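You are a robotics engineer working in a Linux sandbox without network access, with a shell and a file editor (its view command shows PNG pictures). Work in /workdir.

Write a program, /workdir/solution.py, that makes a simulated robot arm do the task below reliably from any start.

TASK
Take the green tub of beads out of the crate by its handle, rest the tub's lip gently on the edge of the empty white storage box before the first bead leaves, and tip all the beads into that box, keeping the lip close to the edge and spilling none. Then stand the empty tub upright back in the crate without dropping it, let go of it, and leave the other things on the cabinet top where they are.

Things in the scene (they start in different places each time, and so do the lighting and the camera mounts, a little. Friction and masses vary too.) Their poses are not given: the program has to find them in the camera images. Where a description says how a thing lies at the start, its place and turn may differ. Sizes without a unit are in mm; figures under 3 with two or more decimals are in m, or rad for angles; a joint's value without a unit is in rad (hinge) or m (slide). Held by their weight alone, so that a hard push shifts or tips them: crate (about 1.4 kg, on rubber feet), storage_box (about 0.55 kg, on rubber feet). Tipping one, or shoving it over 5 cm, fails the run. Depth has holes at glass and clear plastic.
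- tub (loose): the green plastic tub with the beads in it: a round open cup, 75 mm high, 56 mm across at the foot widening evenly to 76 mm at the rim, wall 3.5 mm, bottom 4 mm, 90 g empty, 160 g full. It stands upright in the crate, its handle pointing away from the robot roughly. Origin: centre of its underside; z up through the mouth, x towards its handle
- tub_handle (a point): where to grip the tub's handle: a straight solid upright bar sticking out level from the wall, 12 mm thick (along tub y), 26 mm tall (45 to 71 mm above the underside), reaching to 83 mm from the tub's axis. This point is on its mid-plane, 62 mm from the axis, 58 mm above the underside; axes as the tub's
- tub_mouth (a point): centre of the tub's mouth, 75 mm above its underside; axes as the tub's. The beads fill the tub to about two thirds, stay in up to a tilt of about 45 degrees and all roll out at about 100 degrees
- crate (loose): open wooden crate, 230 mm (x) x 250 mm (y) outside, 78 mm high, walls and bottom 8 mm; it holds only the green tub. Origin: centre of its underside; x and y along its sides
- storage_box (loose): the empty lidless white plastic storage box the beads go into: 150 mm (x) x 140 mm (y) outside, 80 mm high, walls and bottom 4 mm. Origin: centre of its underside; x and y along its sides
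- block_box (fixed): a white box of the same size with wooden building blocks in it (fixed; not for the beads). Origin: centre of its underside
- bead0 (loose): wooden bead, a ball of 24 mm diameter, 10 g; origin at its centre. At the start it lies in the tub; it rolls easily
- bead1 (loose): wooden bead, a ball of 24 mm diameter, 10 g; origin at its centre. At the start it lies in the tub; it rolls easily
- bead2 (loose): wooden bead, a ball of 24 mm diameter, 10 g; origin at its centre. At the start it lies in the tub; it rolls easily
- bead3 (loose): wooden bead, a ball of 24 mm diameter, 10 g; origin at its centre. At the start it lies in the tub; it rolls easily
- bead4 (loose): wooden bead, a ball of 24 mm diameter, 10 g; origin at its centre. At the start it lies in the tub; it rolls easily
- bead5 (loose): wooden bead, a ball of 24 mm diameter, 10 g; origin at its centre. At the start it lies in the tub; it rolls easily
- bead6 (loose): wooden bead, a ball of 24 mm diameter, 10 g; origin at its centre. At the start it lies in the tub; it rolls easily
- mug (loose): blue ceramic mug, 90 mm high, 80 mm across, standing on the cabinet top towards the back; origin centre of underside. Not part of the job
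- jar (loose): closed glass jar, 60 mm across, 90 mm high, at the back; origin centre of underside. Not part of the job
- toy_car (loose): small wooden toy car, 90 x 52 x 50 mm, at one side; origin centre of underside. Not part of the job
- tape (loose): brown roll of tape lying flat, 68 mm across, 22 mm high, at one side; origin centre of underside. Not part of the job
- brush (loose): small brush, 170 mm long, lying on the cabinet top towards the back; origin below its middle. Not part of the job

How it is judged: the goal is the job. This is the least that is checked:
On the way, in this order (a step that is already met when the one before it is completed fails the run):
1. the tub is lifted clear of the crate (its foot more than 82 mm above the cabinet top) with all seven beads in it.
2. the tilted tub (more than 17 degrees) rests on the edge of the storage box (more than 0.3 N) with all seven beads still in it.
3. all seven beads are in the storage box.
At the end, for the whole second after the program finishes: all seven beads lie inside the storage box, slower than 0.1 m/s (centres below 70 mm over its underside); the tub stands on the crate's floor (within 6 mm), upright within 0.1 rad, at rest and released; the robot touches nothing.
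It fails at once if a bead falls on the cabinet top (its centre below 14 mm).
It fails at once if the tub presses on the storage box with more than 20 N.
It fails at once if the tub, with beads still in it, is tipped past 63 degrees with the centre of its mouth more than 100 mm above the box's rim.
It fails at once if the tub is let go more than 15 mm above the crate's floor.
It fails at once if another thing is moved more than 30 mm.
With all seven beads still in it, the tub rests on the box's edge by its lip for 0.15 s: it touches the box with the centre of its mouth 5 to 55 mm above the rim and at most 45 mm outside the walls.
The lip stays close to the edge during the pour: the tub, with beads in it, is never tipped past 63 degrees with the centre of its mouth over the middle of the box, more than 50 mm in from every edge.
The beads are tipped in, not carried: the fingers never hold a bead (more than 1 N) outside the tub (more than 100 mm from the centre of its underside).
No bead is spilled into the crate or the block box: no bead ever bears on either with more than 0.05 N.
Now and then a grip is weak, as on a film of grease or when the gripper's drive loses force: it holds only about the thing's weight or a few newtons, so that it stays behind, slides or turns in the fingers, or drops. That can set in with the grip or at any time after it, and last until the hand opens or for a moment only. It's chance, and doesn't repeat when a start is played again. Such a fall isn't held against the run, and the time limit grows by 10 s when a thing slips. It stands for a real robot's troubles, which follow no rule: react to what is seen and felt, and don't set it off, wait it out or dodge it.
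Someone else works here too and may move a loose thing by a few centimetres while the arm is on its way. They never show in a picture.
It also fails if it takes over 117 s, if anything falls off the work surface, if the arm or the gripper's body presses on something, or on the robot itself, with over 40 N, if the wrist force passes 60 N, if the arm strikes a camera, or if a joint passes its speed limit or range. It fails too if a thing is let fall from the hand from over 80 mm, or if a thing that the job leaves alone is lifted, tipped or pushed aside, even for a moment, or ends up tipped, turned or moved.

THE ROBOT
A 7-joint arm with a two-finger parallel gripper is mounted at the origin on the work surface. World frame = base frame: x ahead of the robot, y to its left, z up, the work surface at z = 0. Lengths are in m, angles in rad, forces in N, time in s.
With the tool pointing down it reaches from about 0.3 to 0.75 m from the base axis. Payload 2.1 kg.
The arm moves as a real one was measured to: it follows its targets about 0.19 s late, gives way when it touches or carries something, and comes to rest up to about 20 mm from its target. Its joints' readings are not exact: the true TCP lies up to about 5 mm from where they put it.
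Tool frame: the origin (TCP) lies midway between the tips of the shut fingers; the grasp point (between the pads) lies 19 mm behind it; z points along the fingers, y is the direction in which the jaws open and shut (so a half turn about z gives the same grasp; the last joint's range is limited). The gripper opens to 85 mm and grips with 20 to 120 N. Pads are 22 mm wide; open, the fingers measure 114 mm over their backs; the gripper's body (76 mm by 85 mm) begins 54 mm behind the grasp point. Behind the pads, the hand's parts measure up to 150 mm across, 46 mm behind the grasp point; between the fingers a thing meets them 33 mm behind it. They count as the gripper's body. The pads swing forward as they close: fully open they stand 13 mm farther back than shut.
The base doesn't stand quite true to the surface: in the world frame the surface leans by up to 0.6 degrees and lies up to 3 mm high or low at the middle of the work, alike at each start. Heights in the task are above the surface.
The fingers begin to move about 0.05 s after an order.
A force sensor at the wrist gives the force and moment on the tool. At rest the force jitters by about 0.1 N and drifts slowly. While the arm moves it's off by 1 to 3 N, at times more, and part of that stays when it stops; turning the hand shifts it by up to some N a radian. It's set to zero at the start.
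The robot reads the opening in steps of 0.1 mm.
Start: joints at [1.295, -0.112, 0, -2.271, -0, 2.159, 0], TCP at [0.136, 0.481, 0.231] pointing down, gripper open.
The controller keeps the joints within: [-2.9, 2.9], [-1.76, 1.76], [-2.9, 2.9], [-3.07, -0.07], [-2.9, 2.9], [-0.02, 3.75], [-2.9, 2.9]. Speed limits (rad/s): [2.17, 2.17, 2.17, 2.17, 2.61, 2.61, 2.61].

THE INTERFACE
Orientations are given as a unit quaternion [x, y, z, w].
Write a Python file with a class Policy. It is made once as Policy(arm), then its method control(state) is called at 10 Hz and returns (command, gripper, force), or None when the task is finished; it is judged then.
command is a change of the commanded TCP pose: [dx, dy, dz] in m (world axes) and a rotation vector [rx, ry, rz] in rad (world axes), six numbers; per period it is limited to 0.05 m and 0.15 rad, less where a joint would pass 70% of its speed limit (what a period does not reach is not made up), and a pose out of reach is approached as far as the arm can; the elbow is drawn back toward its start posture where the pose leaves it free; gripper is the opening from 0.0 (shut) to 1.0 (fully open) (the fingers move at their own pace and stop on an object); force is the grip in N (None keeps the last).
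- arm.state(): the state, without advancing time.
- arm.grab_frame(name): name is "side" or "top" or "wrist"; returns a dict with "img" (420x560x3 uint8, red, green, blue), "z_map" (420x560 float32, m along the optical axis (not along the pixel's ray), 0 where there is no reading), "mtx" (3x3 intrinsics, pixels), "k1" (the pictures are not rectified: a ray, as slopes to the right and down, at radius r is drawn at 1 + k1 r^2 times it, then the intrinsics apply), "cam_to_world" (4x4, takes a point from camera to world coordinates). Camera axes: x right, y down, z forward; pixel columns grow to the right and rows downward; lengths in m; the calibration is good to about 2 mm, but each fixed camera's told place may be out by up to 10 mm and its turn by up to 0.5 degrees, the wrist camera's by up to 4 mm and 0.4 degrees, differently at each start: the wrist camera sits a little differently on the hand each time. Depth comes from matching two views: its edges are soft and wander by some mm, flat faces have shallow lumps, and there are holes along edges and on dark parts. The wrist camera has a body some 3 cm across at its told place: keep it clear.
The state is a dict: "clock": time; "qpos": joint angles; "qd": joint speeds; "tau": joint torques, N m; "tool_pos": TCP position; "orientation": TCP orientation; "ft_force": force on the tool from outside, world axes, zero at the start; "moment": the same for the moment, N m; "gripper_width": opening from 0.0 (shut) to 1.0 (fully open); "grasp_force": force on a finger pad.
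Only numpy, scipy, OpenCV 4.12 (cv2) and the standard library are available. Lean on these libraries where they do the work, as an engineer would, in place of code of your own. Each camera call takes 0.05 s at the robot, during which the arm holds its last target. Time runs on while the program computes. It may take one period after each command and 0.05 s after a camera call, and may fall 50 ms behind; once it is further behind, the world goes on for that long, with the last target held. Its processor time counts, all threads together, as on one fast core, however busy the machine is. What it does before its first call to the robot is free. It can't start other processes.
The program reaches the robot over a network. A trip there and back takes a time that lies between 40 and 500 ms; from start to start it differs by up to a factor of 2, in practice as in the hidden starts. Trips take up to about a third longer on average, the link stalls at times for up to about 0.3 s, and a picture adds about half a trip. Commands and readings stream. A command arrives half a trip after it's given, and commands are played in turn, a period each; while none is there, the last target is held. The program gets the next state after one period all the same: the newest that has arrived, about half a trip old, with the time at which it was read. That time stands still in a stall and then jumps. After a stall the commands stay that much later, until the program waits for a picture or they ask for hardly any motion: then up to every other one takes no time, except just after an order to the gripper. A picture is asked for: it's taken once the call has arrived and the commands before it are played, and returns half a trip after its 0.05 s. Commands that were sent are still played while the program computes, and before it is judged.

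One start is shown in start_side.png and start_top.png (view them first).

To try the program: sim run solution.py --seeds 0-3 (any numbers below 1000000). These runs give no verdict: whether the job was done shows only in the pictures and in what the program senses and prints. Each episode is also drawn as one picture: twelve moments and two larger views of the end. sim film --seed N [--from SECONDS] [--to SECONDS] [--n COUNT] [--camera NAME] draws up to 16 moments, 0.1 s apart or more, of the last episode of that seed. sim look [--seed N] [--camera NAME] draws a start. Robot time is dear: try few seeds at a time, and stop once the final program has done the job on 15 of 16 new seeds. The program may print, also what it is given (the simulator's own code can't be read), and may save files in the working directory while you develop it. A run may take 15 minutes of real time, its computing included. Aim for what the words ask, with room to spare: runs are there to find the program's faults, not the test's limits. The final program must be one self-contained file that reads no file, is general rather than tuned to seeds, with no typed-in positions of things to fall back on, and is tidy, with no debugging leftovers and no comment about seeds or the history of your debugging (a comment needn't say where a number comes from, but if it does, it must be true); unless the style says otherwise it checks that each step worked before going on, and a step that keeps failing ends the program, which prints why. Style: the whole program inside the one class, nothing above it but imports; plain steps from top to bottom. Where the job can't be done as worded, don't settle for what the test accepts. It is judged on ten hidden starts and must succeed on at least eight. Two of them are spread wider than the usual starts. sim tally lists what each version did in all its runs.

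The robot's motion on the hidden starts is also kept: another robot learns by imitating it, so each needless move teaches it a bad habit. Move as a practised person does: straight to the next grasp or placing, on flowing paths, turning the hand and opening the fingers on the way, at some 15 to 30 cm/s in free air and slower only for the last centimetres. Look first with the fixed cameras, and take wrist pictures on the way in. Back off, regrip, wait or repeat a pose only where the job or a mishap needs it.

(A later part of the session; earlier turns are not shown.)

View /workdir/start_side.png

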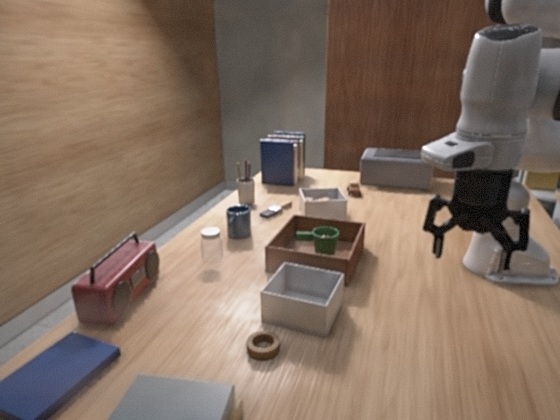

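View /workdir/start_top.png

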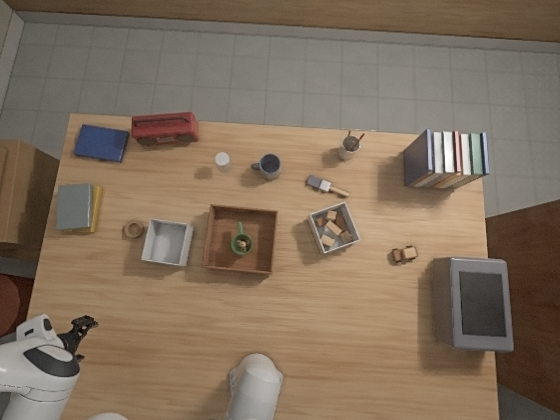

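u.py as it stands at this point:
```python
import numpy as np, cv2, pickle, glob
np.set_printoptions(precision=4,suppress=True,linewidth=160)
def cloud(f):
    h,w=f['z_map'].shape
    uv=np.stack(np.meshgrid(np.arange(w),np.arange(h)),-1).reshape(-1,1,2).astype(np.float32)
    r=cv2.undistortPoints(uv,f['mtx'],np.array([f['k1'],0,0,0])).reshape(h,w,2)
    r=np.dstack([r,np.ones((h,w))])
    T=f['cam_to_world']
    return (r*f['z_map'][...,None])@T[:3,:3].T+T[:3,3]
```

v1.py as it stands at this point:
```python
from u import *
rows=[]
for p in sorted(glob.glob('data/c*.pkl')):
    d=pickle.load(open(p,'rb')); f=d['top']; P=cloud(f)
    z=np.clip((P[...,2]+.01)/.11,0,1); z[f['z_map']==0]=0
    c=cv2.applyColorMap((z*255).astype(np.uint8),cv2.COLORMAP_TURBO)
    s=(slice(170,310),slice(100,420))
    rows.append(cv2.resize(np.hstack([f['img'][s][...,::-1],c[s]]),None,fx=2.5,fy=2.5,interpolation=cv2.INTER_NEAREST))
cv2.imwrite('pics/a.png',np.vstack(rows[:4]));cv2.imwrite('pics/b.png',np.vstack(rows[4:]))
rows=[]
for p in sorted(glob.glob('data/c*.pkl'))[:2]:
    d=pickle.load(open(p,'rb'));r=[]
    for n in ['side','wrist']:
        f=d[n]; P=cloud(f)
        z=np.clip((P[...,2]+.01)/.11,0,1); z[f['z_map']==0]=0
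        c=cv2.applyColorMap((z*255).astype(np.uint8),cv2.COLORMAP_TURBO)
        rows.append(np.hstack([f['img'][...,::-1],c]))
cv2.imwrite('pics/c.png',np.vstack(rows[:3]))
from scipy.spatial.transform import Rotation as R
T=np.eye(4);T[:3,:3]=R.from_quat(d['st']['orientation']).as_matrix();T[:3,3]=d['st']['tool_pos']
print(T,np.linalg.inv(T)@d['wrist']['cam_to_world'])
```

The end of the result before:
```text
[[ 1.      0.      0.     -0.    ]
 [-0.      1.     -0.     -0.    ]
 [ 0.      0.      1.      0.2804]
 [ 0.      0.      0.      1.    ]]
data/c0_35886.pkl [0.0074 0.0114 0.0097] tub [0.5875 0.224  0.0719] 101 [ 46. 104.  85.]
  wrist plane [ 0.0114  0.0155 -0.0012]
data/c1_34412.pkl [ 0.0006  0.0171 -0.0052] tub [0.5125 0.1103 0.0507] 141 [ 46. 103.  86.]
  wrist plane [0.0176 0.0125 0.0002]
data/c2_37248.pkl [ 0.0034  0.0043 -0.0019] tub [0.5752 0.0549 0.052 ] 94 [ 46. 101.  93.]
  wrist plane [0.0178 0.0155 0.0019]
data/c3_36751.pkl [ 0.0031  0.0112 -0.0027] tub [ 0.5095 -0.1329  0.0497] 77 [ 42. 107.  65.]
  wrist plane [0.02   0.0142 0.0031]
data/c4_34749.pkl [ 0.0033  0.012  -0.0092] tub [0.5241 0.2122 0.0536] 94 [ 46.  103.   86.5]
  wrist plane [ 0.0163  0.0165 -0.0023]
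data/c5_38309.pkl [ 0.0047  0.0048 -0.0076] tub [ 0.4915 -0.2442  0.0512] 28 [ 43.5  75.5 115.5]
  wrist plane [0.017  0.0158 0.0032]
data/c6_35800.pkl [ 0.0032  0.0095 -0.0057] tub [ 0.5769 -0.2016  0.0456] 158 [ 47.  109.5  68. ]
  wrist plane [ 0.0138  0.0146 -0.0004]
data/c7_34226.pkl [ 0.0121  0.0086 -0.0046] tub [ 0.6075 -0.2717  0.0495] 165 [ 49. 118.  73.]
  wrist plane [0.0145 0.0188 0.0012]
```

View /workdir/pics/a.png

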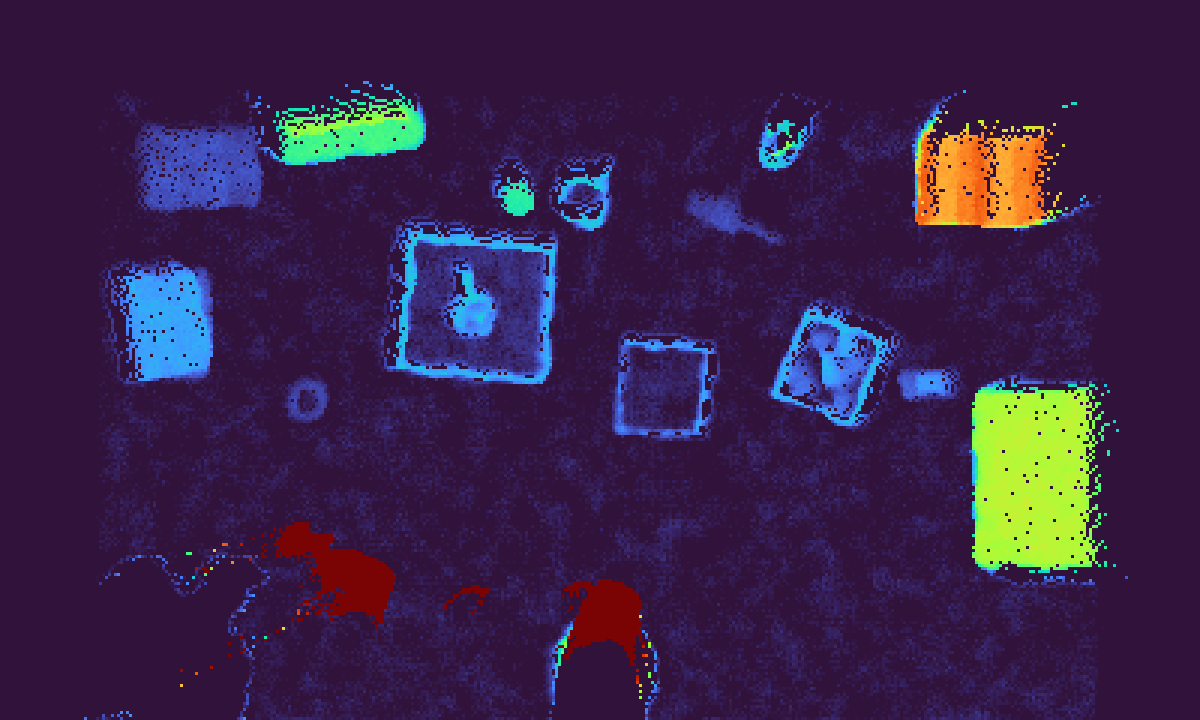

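```bash
cd /workdir; cat > exp1.py <<'E'
import numpy as np, cv2, pickle, os
from scipy.spatial.transform import Rotation as R, Slerp
def cloud(f):
    h,w=f['z_map'].shape
    uv=np.stack(np.meshgrid(np.arange(w),np.arange(h)),-1).reshape(-1,1,2).astype(np.float32)
    r=cv2.undistortPoints(uv,f['mtx'],np.array([f['k1'],0,0,0])).reshape(h,w,2)
    r=np.dstack([r,np.ones((h,w))])
    T=f['cam_to_world']
    return (r*f['z_map'][...,None])@T[:3,:3].T+T[:3,3]
def pose(p,r):
    T=np.eye(4);T[:3,:3]=r.as_matrix();T[:3,3]=p;return T
class Policy:
    def __init__(s, arm):
        s.arm=arm; s.g=s.run(); s.log=[]; s.fr=[]; s.open=.6
    def control(s, st):
        s.st=st
        c=next(s.g,None)
        if c is None: pickle.dump((s.log,s.fr),open('data/e1_%d.pkl'%(s.fr[0]['cam_to_world'][0,3]*1e5),'wb'))
        return c
    def grab(s,n):
        f=s.arm.grab_frame(n); f['st']=s.arm.state(); f['k']=len(s.log); s.fr.append(f); return f
    def send(s,T):
        d=np.r_[T[:3,3]-s.T[:3,3],R.from_matrix(T[:3,:3]@s.T[:3,:3].T).as_rotvec()]; s.T=T.copy()
        s.log.append((s.st,T.copy(),s.open)); return d,s.open,100
    def move(s,T,t,lin=False,pt=np.zeros(3)):
        A=s.T.copy(); n=int(t*10); sl=Slerp([0,1],R.from_matrix([A[:3,:3],T[:3,:3]]))
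        for i in range(1,n+1):
            u=i/n; u=u if lin else u*u*(3-2*u)
            yield s.send(pose((A[:3,3]+A[:3,:3]@pt)*(1-u)+(T[:3,3]+T[:3,:3]@pt)*u-sl(u).apply(pt),sl(u)))
    def wait(s,t):
        for i in range(int(t*10)): yield s.send(s.T)
    def tub(s,f):
        P=cloud(f); hsv=cv2.cvtColor(f['img'],cv2.COLOR_RGB2HSV)
        g=(f['z_map']>0)&(hsv[...,0]>36)&(hsv[...,0]<85)&(hsv[...,1]>60)&(P[...,2]<.1)&(P[...,2]>.035)&(P[...,0]>.35)&(P[...,0]<.75)&(abs(P[...,1])<.4)
        Q=P[g][:,:2]; c=np.median(Q,0)
        from scipy.optimize import least_squares
        c=least_squares(lambda c:np.linalg.norm(Q-c,axis=1)-.033,c,loss='cauchy',f_scale=.003).x
        r=np.linalg.norm(Q-c,axis=1); h=(Q[(r>.048)&(r<.09)]-c).mean(0)
        return pose([*c,.008],R.from_euler('z',np.arctan2(h[1],h[0])))
    def run(s):
        s.T=pose(s.st['tool_pos'],R.from_quat(s.st['orientation']))
        B=s.tub(s.grab('top')); print(B)
        al=np.radians(22)
        r=R.from_euler('y',al)*R.from_euler('x',np.pi)
        G=pose(np.array([.062,0,.058])+r.apply([0,0,.019]),r)
        up=lambda z,y=0,x=0:pose([x,y,z],R.identity())
        yield from s.move(up(.09)@B@G,3)
        s.grab('wrist')
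        yield from s.wait(2)
        B=s.tub(s.grab('wrist')); print(B)
        yield from s.move(up(.04)@B@G,1)
        yield from s.wait(1.5)
        e=(up(.04)@B@G)[:3,3]-s.st['tool_pos']; print('err',e)
        s.grab('wrist')
        C=pose(e,R.identity())
        yield from s.move(C@B@G,1)
        yield from s.wait(1.5)
        print('err',(B@G)[:3,3]-s.st['tool_pos'])
        s.open=0
        yield from s.wait(1.5)
        s.grab('wrist'); s.grab('top')
        yield from s.move(C@up(.025)@B@G,.7)
        s.grab('wrist')
        yield from s.wait(1.5)
        yield from s.move(C@up(.13)@B@G,1)
        yield from s.wait(1.)
        s.grab('wrist')
        B2=up(.13,-.2*np.sign(B[1,3]))@B@pose([0,0,0],R.from_euler('z',1.5))
        yield from s.move(C@B2@G,2.5)
        s.grab('wrist')
        B3=B2@pose([0,0,0],R.from_euler('y',-.55))
        yield from s.move(C@B3@G,1.2)
        yield from s.wait(1.5)
        yield from s.move(C@up(-.03)@B3@G,4,True)
        yield from s.wait(1.5)
        yield from s.move(C@up(-.03,.02)@B3@G,3,True)
        yield from s.wait(1.)
        yield from s.move(C@up(.13)@B@G,3)
        yield from s.move(C@up(.02)@B@G,1.2)
        yield from s.move(C@up(-.02)@B@G,4,True)
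        yield from s.wait(1.5)
        s.grab('wrist')
        yield from s.move(C@B@G,2,True)
        s.open=.6
        yield from s.wait(1.)
E
sim run exp1.py --seeds 0-1; ls data pics
```

```text
seed 0: ran (51.08 s, 0.12 s of it while the program computed)
  peaks (forces smoothed over 0.04 s; joint_speed as a share of its limit): {'wrist_N': 11.1, 'joint_speed': 0.34}
  printed:
    [[ 0.98233828 -0.18711359  0.          0.49460962]
     [ 0.18711359  0.98233828  0.         -0.13184862]
     [ 0.          0.          1.          0.008     ]
     [ 0.          0.          0.          1.        ]]
    [[ 0.9818286  -0.18976988  0.          0.49506374]
     [ 0.18976988  0.9818286   0.         -0.13674983]
     [ 0.          0.          1.          0.008     ]
     [ 0.          0.          0.          1.        ]]
    err [ 2.88182434e-03 -4.56426483e-03  2.12047456e-05]
    err [ 0.00161896 -0.00021237 -0.00105595]
seed 1: ran (49.5 s, 0.07 s of it while the program computed)
  peaks (forces smoothed over 0.04 s; joint_speed as a share of its limit): {'wrist_N': 10.91, 'joint_speed': 0.37}
  printed:
    [[ 0.98152009  0.1913591   0.          0.4902552 ]
     [-0.1913591   0.98152009 -0.          0.10258759]
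     [-0.          0.          1.          0.008     ]
     [ 0.          0.          0.          1.        ]]
    [[ 0.97389093  0.22701643  0.          0.50294769]
     [-0.22701643  0.97389093 -0.          0.08275557]
     [-0.          0.          1.          0.008     ]
     [ 0.          0.          0.          1.        ]]
    err [ 0.00773317 -0.00253307 -0.00092505]
    err [-0.00012462  0.00027751 -0.00071622]
seed 0 drawn, picture: /workdir/pics/film_10_0.png
seed 1 drawn, picture: /workdir/pics/film_10_1.png
2 run
data:
c0_35886.pkl
c1_34412.pkl
c2_37248.pkl
c3_36751.pkl
c4_34749.pkl
c5_38309.pkl
c6_35800.pkl
c7_34226.pkl
e1_34412.pkl
e1_36751.pkl

pics:
a.png
b.png
c.png
film_10_0.png
film_10_1.png
```

```bash
cd /workdir; python3 -c "import matplotlib; print(matplotlib.__version__)"; cat >> u.py <<'E'
from scipy.spatial.transform import Rotation as R
def plot(rows,t,name,W=1700,H=190):
    out=[]
    for title,Y in rows:
        Y=np.asarray(Y,float).reshape(len(t),-1); im=np.full((H,W,3),255,np.uint8)
        lo,hi=np.nanmin(Y),np.nanmax(Y); hi+=1e-9
        X=(60+(t-t[0])/(t[-1]-t[0])*(W-70)).astype(int)
        for s in range(int(t[0])+1,int(t[-1])+1):
            x=int(60+(s-t[0])/(t[-1]-t[0])*(W-70)); cv2.line(im,(x,0),(x,H),(225,225,225))
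            if s%2==0: cv2.putText(im,str(s),(x,H-2),0,.35,(0,0,0))
        for v in np.linspace(lo,hi,5):
            y=int(H-12-(v-lo)/(hi-lo)*(H-24)); cv2.line(im,(60,y),(W,y),(225,225,225)); cv2.putText(im,'%.3g'%v,(2,y+3),0,.4,(0,0,0))
        if lo<0<hi: y=int(H-12+lo/(hi-lo)*(H-24)); cv2.line(im,(60,y),(W,y),(120,120,120))
        for j in range(Y.shape[1]):
            y=(H-12-(Y[:,j]-lo)/(hi-lo)*(H-24)).astype(int)
            cv2.polylines(im,[np.c_[X,y].astype(np.int32)],False,[(0,0,220),(0,160,0),(220,0,0),(0,160,200),(200,0,200),(200,180,0),(0,0,0)][j%7],1,cv2.LINE_AA)
        cv2.putText(im,title,(70,14),0,.5,(0,0,0)); out.append(im)
    cv2.imwrite(name,np.vstack(out))
E
cat > v3.py <<'E'
from u import *
for nm,o in (('36751','a'),('34412','b')):
    log,fr=pickle.load(open('data/e1_%s.pkl'%nm,'rb'))
    g=lambda k:np.array([l[0][k] for l in log])
    T=np.array([l[1] for l in log]); t=g('clock'); p=g('tool_pos'); k=np.arange(len(t))
    best=[]
    for d in range(0,10):
        best.append(np.linalg.norm(p[d:]-T[:len(T)-d,:3,3],axis=1).mean())
    d=int(np.argmin(best)); print(np.array(best),[ (f['k'],f['st']['clock'],t[min(f['k'],len(t)-1)-1]) for f in fr])
    Td=T[np.maximum(k-d,0)]
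    er=(R.from_quat(g('orientation'))*R.from_matrix(Td[:,:3,:3]).inv()).as_rotvec()
    plot([('cmd',T[:,:3,3]),('err mm',np.clip((p-Td[:,:3,3])*1e3,-15,15)),('rot err deg',np.clip(np.degrees(er),-3,3)),('F',g('ft_force')),('M',g('moment')),('grip',np.c_[g('gripper_width')*85,g('grasp_force')]),('dt',np.r_[0,np.diff(t)])],k/10,'pics/%s.png'%o)
ims=[]
for f in fr:
    P=cloud(f);z=np.clip((f['z_map']-.1)/.25,0,1)
    ims.append(np.hstack([f['img'][...,::-1],cv2.applyColorMap((z*255).astype(np.uint8),cv2.COLORMAP_TURBO)]))
cv2.imwrite('pics/c.png',np.vstack([np.hstack([ims[a],ims[b]]) for a,b in ((1,3),(4,5),(6,8))]))
E
python3 v3.py
```

View /workdir/pics/a.png

View /workdir/pics/b.png

View /workdir/pics/c.png

View /workdir/pics/film_10_1.png

```text
[0.0319 0.0284 0.0248 0.0213 0.0178 0.0144 0.0112 0.009  0.01   0.013 ] [(0, 0.3917, np.float64(49.3417)), (30, 4.125, np.float64(3.4083)), (50, 6.7917, np.float64(6.075)), (75, 9.95, np.float64(9.225)), (115, 14.5917, np.float64(13.8667)), (115, 15.1833, np.float64(13.8667)), (122, 16.5417, np.float64(15.825)), (157, 20.6083, np.float64(19.8833)), (182, 23.875, np.float64(23.0667)), (401, 46.4167, np.float64(45.5583))]
[0.0243 0.0215 0.0188 0.0161 0.0134 0.0109 0.0089 0.0094 0.0114 0.0139] [(0, 0.3167, np.float64(47.775)), (30, 3.8667, np.float64(3.225)), (50, 6.35, np.float64(5.7667)), (75, 9.3417, np.float64(8.7583)), (115, 13.825, np.float64(13.2333)), (115, 14.2917, np.float64(13.2333)), (122, 15.4583, np.float64(14.8667)), (157, 19.45, np.float64(18.8667)), (182, 22.45, np.float64(21.85)), (401, 44.8, np.float64(44.2417))]
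Traceback (most recent call last):
  File "<string>", line 1, in <module>
    import matplotlib; print(matplotlib.__version__)
    ^^^^^^^^^^^^^^^^^
ModuleNotFoundError: No module named 'matplotlib'
```

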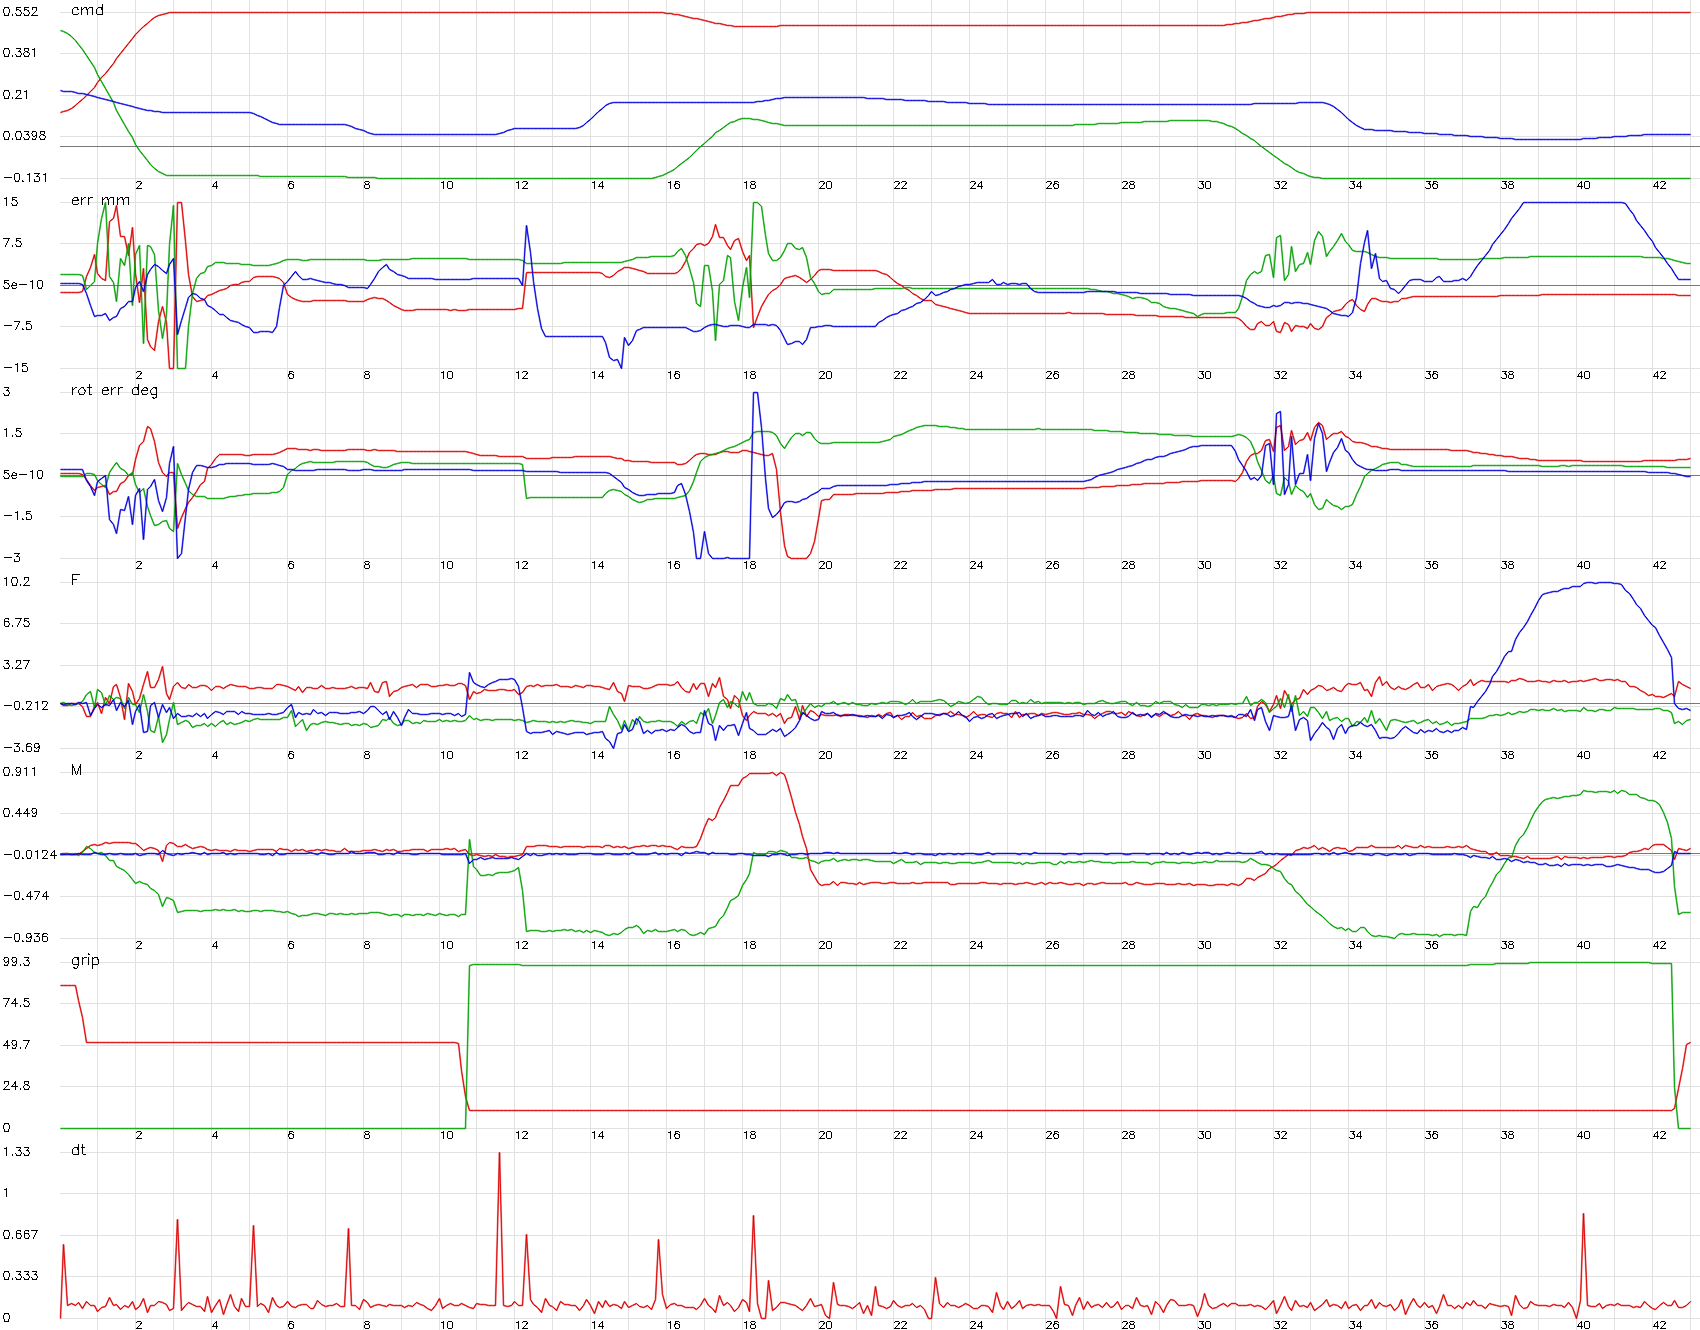

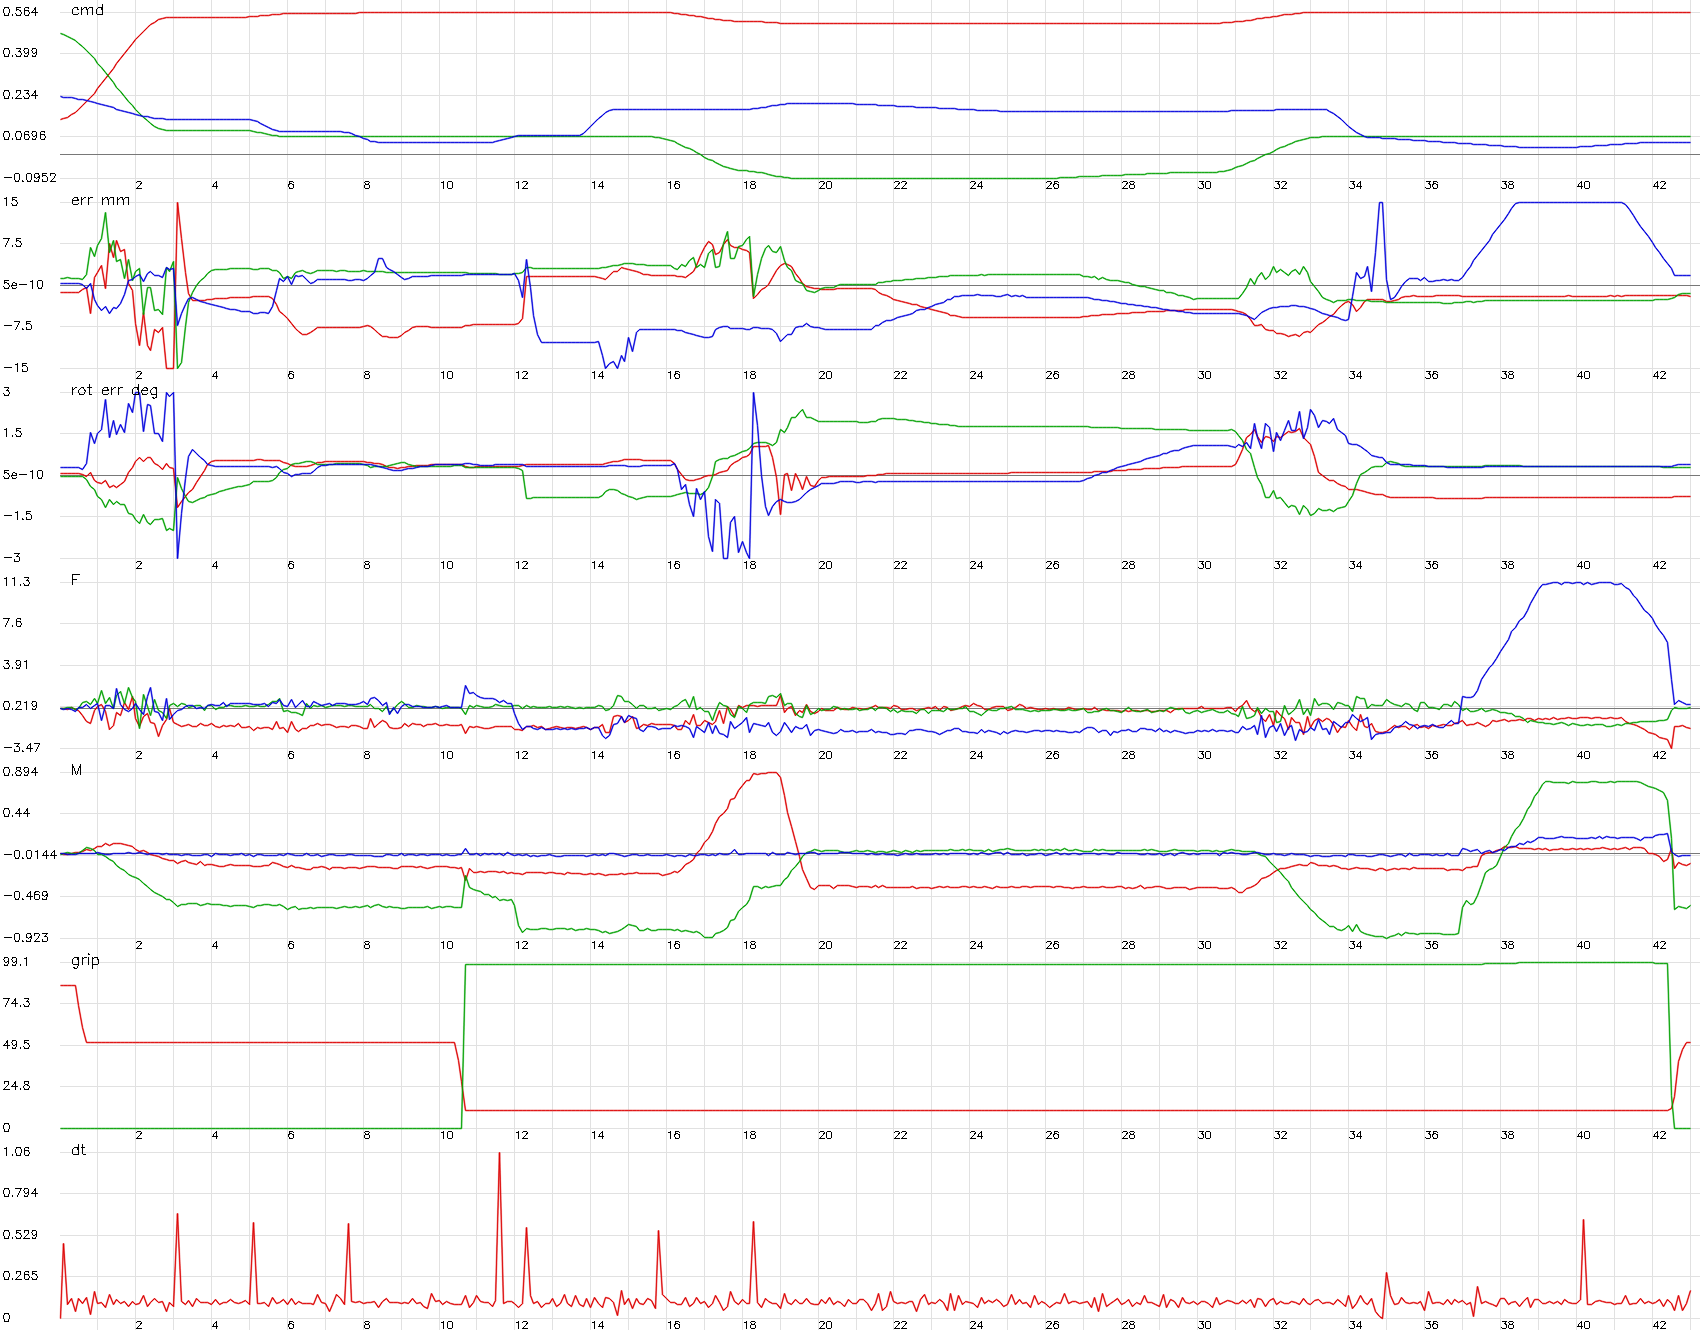

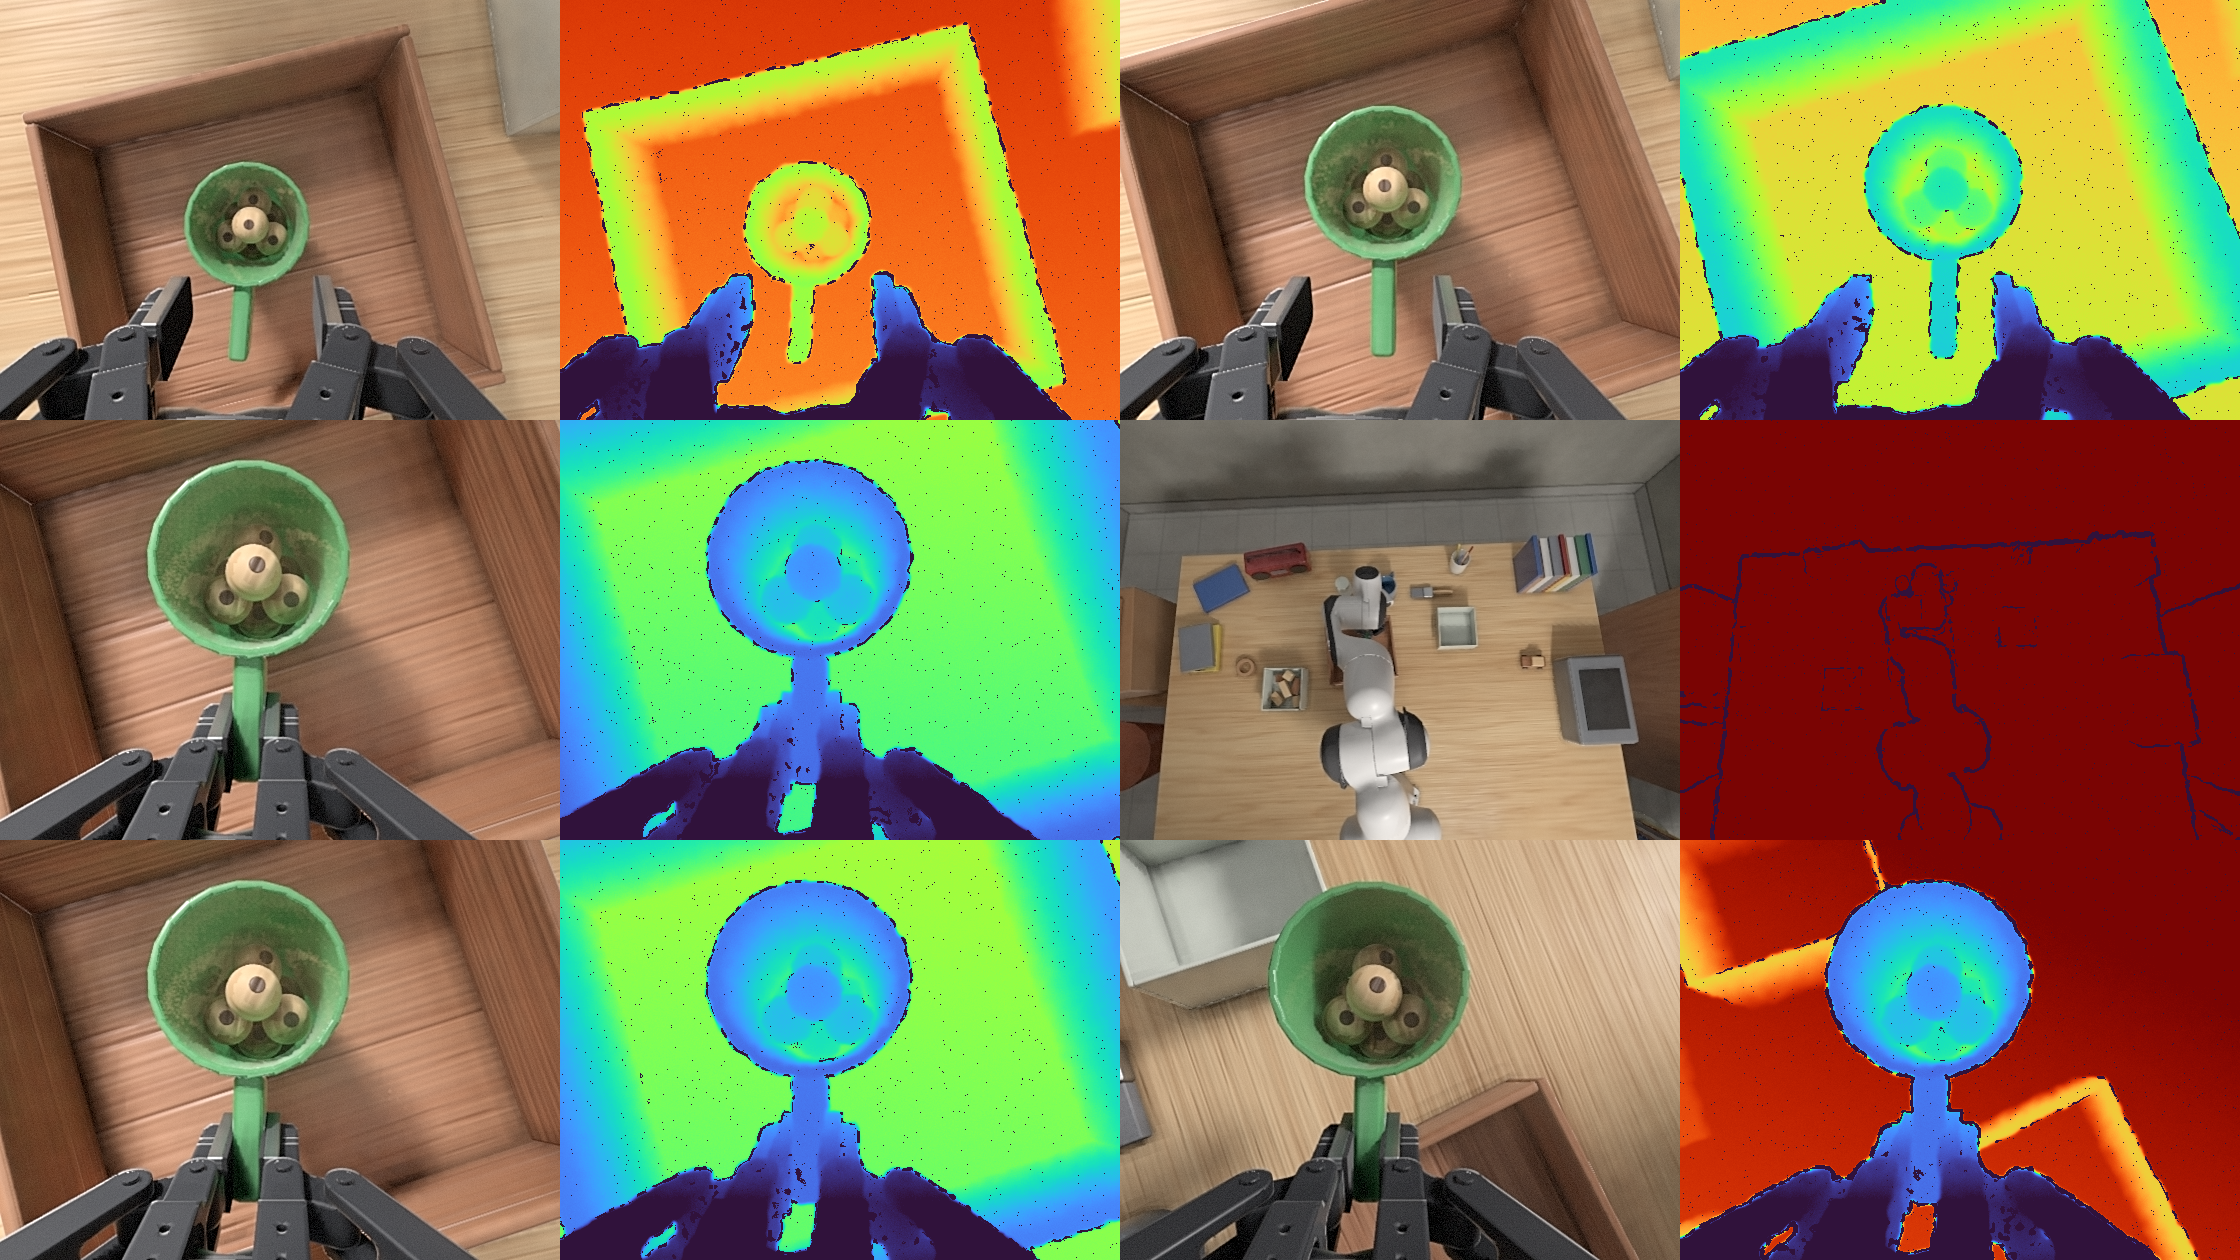

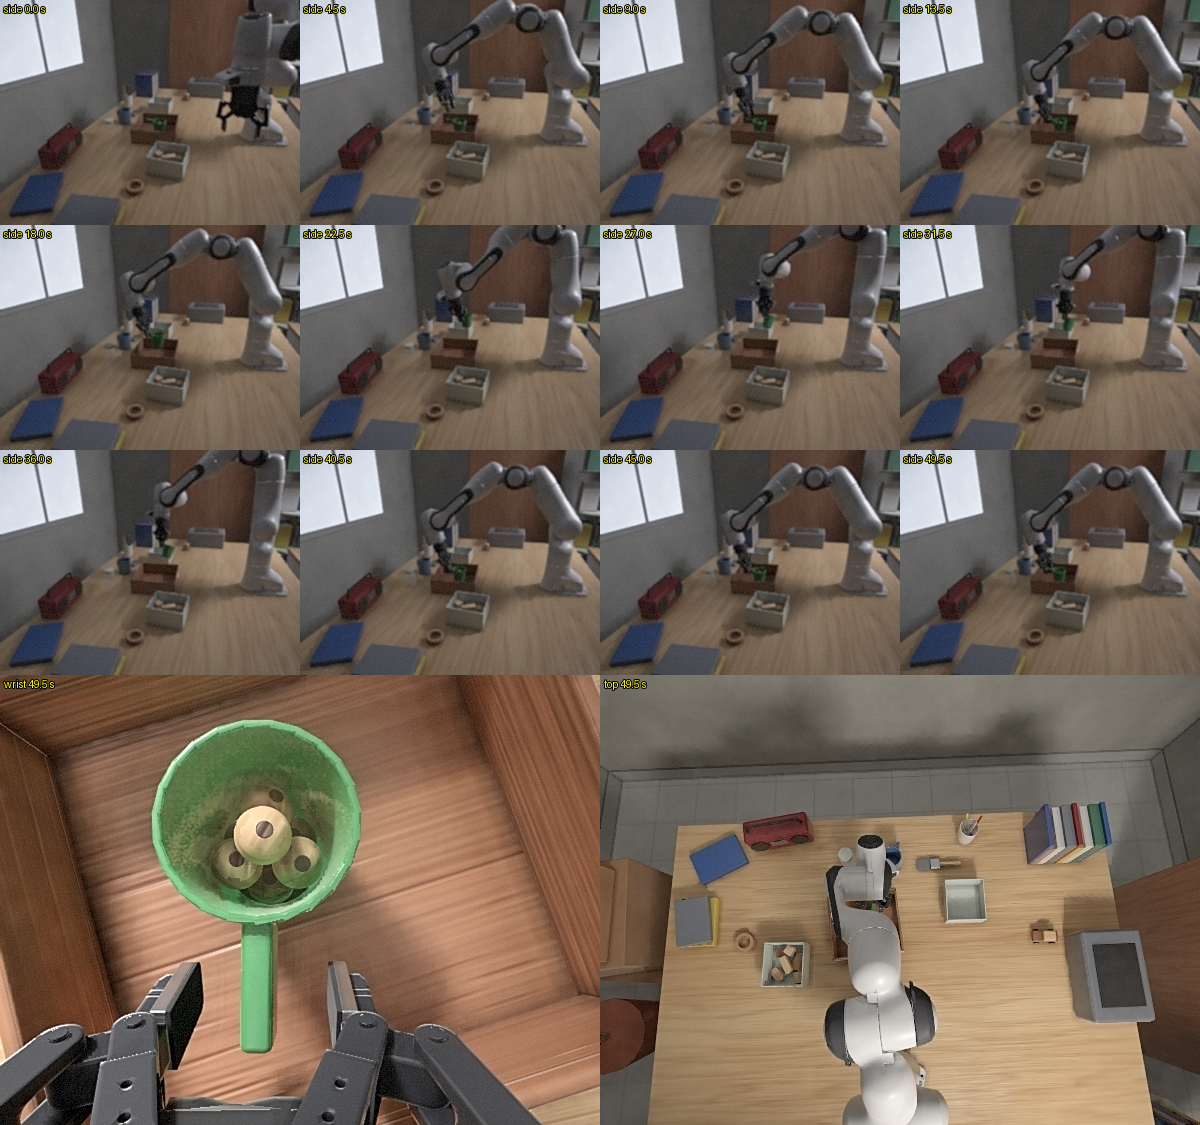

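```bash
cd /workdir; cat >> u.py <<'E'
def chain(q):
    a=[0,0,0,.0825,-.0825,0,.088];d=[.333,0,.316,0,.384,0,0];al=np.array([0,-1,1,1,-1,1,1])*np.pi/2
    T=np.eye(4);o=[]
    for i in range(7):
        c,s,ca,sa=np.cos(q[i]),np.sin(q[i]),np.cos(al[i]),np.sin(al[i])
        T=T@np.array([[c,-s,0,a[i]],[s*ca,c*ca,-sa,-d[i]*sa],[s*sa,c*sa,ca,d[i]*ca],[0,0,0,1]]);o.append(T)
    E=T.copy();E[:3,3]+=E[:3,2]*.2804
    o=np.array(o);J=np.vstack([np.cross(o[:,:3,2],E[:3,3]-o[:,:3,3]).T,o[:,:3,2].T])
    return E,J
E
cat > v4.py <<'E'
from u import *
q0=np.array([1.295, -0.112, 0, -2.271, -0, 2.159, 0])
for nm,D in (('36751',7),('34412',6)):
    log,fr=pickle.load(open('data/e1_%s.pkl'%nm,'rb'))
    Q=np.array([l[0]['qpos'] for l in log])
    for kn in (0,.01,.02,.05,.1,.2,.4,.8):
        q=Q[0].copy();o=[]
        for l in log:
            E,J=chain(q); q=q+kn*(np.eye(7)-np.linalg.pinv(J)@J)@(q0-q)
            for i in range(3):
                E,J=chain(q);e=np.r_[l[1][:3,3]-E[:3,3],R.from_matrix(l[1][:3,:3]@E[:3,:3].T).as_rotvec()]
                q=q+np.linalg.pinv(J)@e
            o.append(q)
        o=np.array(o);print(kn,np.abs(o[:-D]-Q[D:]).mean(0))
    print(Q[[20,30,35,40,50,60,100,150,185,210,260,300,350,400]])
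    for f in fr[1:]:
        st=f['st'];T=np.eye(4);T[:3,:3]=R.from_quat(st['orientation']).as_matrix();T[:3,3]=st['tool_pos']
        X=np.linalg.inv(T)@f['cam_to_world'];print(X[:3,3],R.from_matrix(X[:3,:3]).as_euler('xyz',degrees=True))
E
python3 v4.py
```

```text
0 [0.507  0.0858 0.5595 0.0214 0.2028 0.0296 0.1368]
0.01 [0.4022 0.058  0.4404 0.0189 0.1459 0.0239 0.1006]
0.02 [0.3965 0.0518 0.4309 0.0184 0.1313 0.0239 0.091 ]
0.05 [0.3939 0.046  0.4245 0.0181 0.118  0.0243 0.0822]
0.1 [0.3921 0.044  0.4213 0.018  0.1138 0.0244 0.0794]
0.2 [0.3905 0.0431 0.4192 0.018  0.112  0.0244 0.0781]
0.4 [0.3894 0.0427 0.4178 0.018  0.1113 0.0244 0.0776]
0.8 [0.3887 0.0426 0.417  0.0179 0.1109 0.0244 0.0774]
[[ 0.8975 -0.2651 -0.3189 -2.5138 -0.0683  2.0871 -0.1543]
 [ 0.4375  0.2054 -0.4972 -2.0885 -0.0109  1.9746 -0.3821]
 [ 0.2123  0.4733 -0.422  -1.7526  0.0352  1.8465 -0.4063]
 [ 0.1697  0.4733 -0.3758 -1.747   0.0352  1.8465 -0.4064]
 [ 0.0694  0.4733 -0.2622 -1.7342 -0.008   1.8453 -0.3799]
 [ 0.001   0.4843 -0.1869 -1.7323 -0.0366  1.8476 -0.3603]
 [-0.0913  0.5988 -0.0936 -1.7412 -0.0777  1.9683 -0.3325]
 [-0.1022  0.4648 -0.0789 -1.6894 -0.089   1.8037 -0.3259]
 [ 0.2412  0.0786  0.1493 -2.2114 -0.4178  2.1097 -1.0267]
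 [ 0.1507 -0.033  -0.0504 -2.2839  0.1942  2.2182 -1.7018]
 [ 0.1348 -0.0118 -0.0323 -2.3248  0.2101  2.2701 -1.7209]
 [ 0.1325 -0.0092 -0.0015 -2.3248  0.218   2.2778 -1.7209]
 [-0.0564  0.5594 -0.1335 -1.73   -0.0571  1.9168 -0.3509]
 [-0.0964  0.6043 -0.0846 -1.7323 -0.0867  1.967  -0.3216]]
[-0.085  -0.0177 -0.1442] [-18.0164  -0.1134 -90.4731]
[-0.0778 -0.0107 -0.1438] [-17.5901   0.0153 -90.0619]
[-0.0776 -0.0106 -0.1438] [-17.5874   0.0256 -90.0586]
[-0.0776 -0.0106 -0.1437] [-17.584    0.0361 -90.0585]
[-0.583  -0.1296 -0.9985] [ 33.255   -4.1578 100.9216]
[-0.0759 -0.0106 -0.1379] [-17.2601   0.101  -90.1088]
[-0.0776 -0.0106 -0.1437] [-17.5844   0.0346 -90.0513]
[-0.081  -0.0094 -0.1421] [-17.6219   0.6106 -88.4205]
[-0.0776 -0.0106 -0.1437] [-17.5851   0.0343 -90.0569]
0 [0.4865 0.0578 0.5393 0.0273 0.1939 0.05   0.124 ]
0.01 [0.4372 0.0464 0.4814 0.0254 0.1654 0.0415 0.1063]
0.02 [0.4357 0.0426 0.477  0.0247 0.1559 0.0385 0.1003]
0.05 [0.4343 0.0385 0.4727 0.024  0.1461 0.0355 0.0942]
0.1 [0.4332 0.0369 0.4706 0.0238 0.1428 0.0347 0.092 ]
0.2 [0.4324 0.0361 0.4693 0.0237 0.1414 0.0344 0.0911]
0.4 [0.4318 0.0357 0.4685 0.0237 0.1409 0.0342 0.0908]
0.8 [0.4314 0.0355 0.4681 0.0237 0.1407 0.0342 0.0906]
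[[ 0.9505 -0.1061 -0.2738 -2.3637  0.0556  2.0978  0.0381]
 [ 0.56    0.2824 -0.3817 -1.9805  0.2036  1.9184  0.0957]
 [ 0.4007  0.436  -0.318  -1.7816  0.2283  1.8315  0.1648]
 [ 0.3478  0.436  -0.2607 -1.7772  0.2263  1.8315  0.1762]
 [ 0.2556  0.436  -0.1565 -1.7697  0.1867  1.8315  0.2045]
 [ 0.1785  0.4679 -0.0943 -1.7676  0.1658  1.8559  0.2176]
 [ 0.0669  0.5988  0.0087 -1.7376  0.1207  1.9599  0.2293]
 [ 0.0487  0.4609  0.027  -1.6602  0.1087  1.7657  0.2557]
 [ 0.0132  0.1665  0.0207 -2.0946 -0.3923  2.0664 -0.9921]
 [-0.1709  0.0297 -0.0753 -2.2109  0.1985  2.2085 -1.6311]
 [-0.2227  0.0494 -0.0206 -2.2561  0.2115  2.2744 -1.6475]
 [-0.2265  0.0494  0.012  -2.2653  0.2181  2.285  -1.6475]
 [ 0.0425  0.5779  0.0344 -1.71    0.0832  1.9098  0.2566]
 [ 0.0426  0.6136  0.0353 -1.7116  0.0832  1.9496  0.2566]]
[-0.0855 -0.0116 -0.143 ] [-17.9128  -0.186  -91.0629]
[-0.0777 -0.0106 -0.1437] [-17.6105   0.0246 -90.0622]
[-0.0776 -0.0106 -0.1437] [-17.5861   0.0299 -90.0599]
[-0.0776 -0.0106 -0.1437] [-17.5842   0.0351 -90.0565]
[-0.6142  0.1425 -1.008 ] [33.6037  3.0535 80.0544]
[-0.0764 -0.0104 -0.1392] [-17.4318  -0.0188 -90.0524]
[-0.0776 -0.0106 -0.1437] [-17.5838   0.0328 -90.0571]
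[-0.0747 -0.0098 -0.1446] [-17.529    0.5195 -88.6594]
[-0.0776 -0.0106 -0.1437] [-17.5837   0.0336 -90.0578]
```

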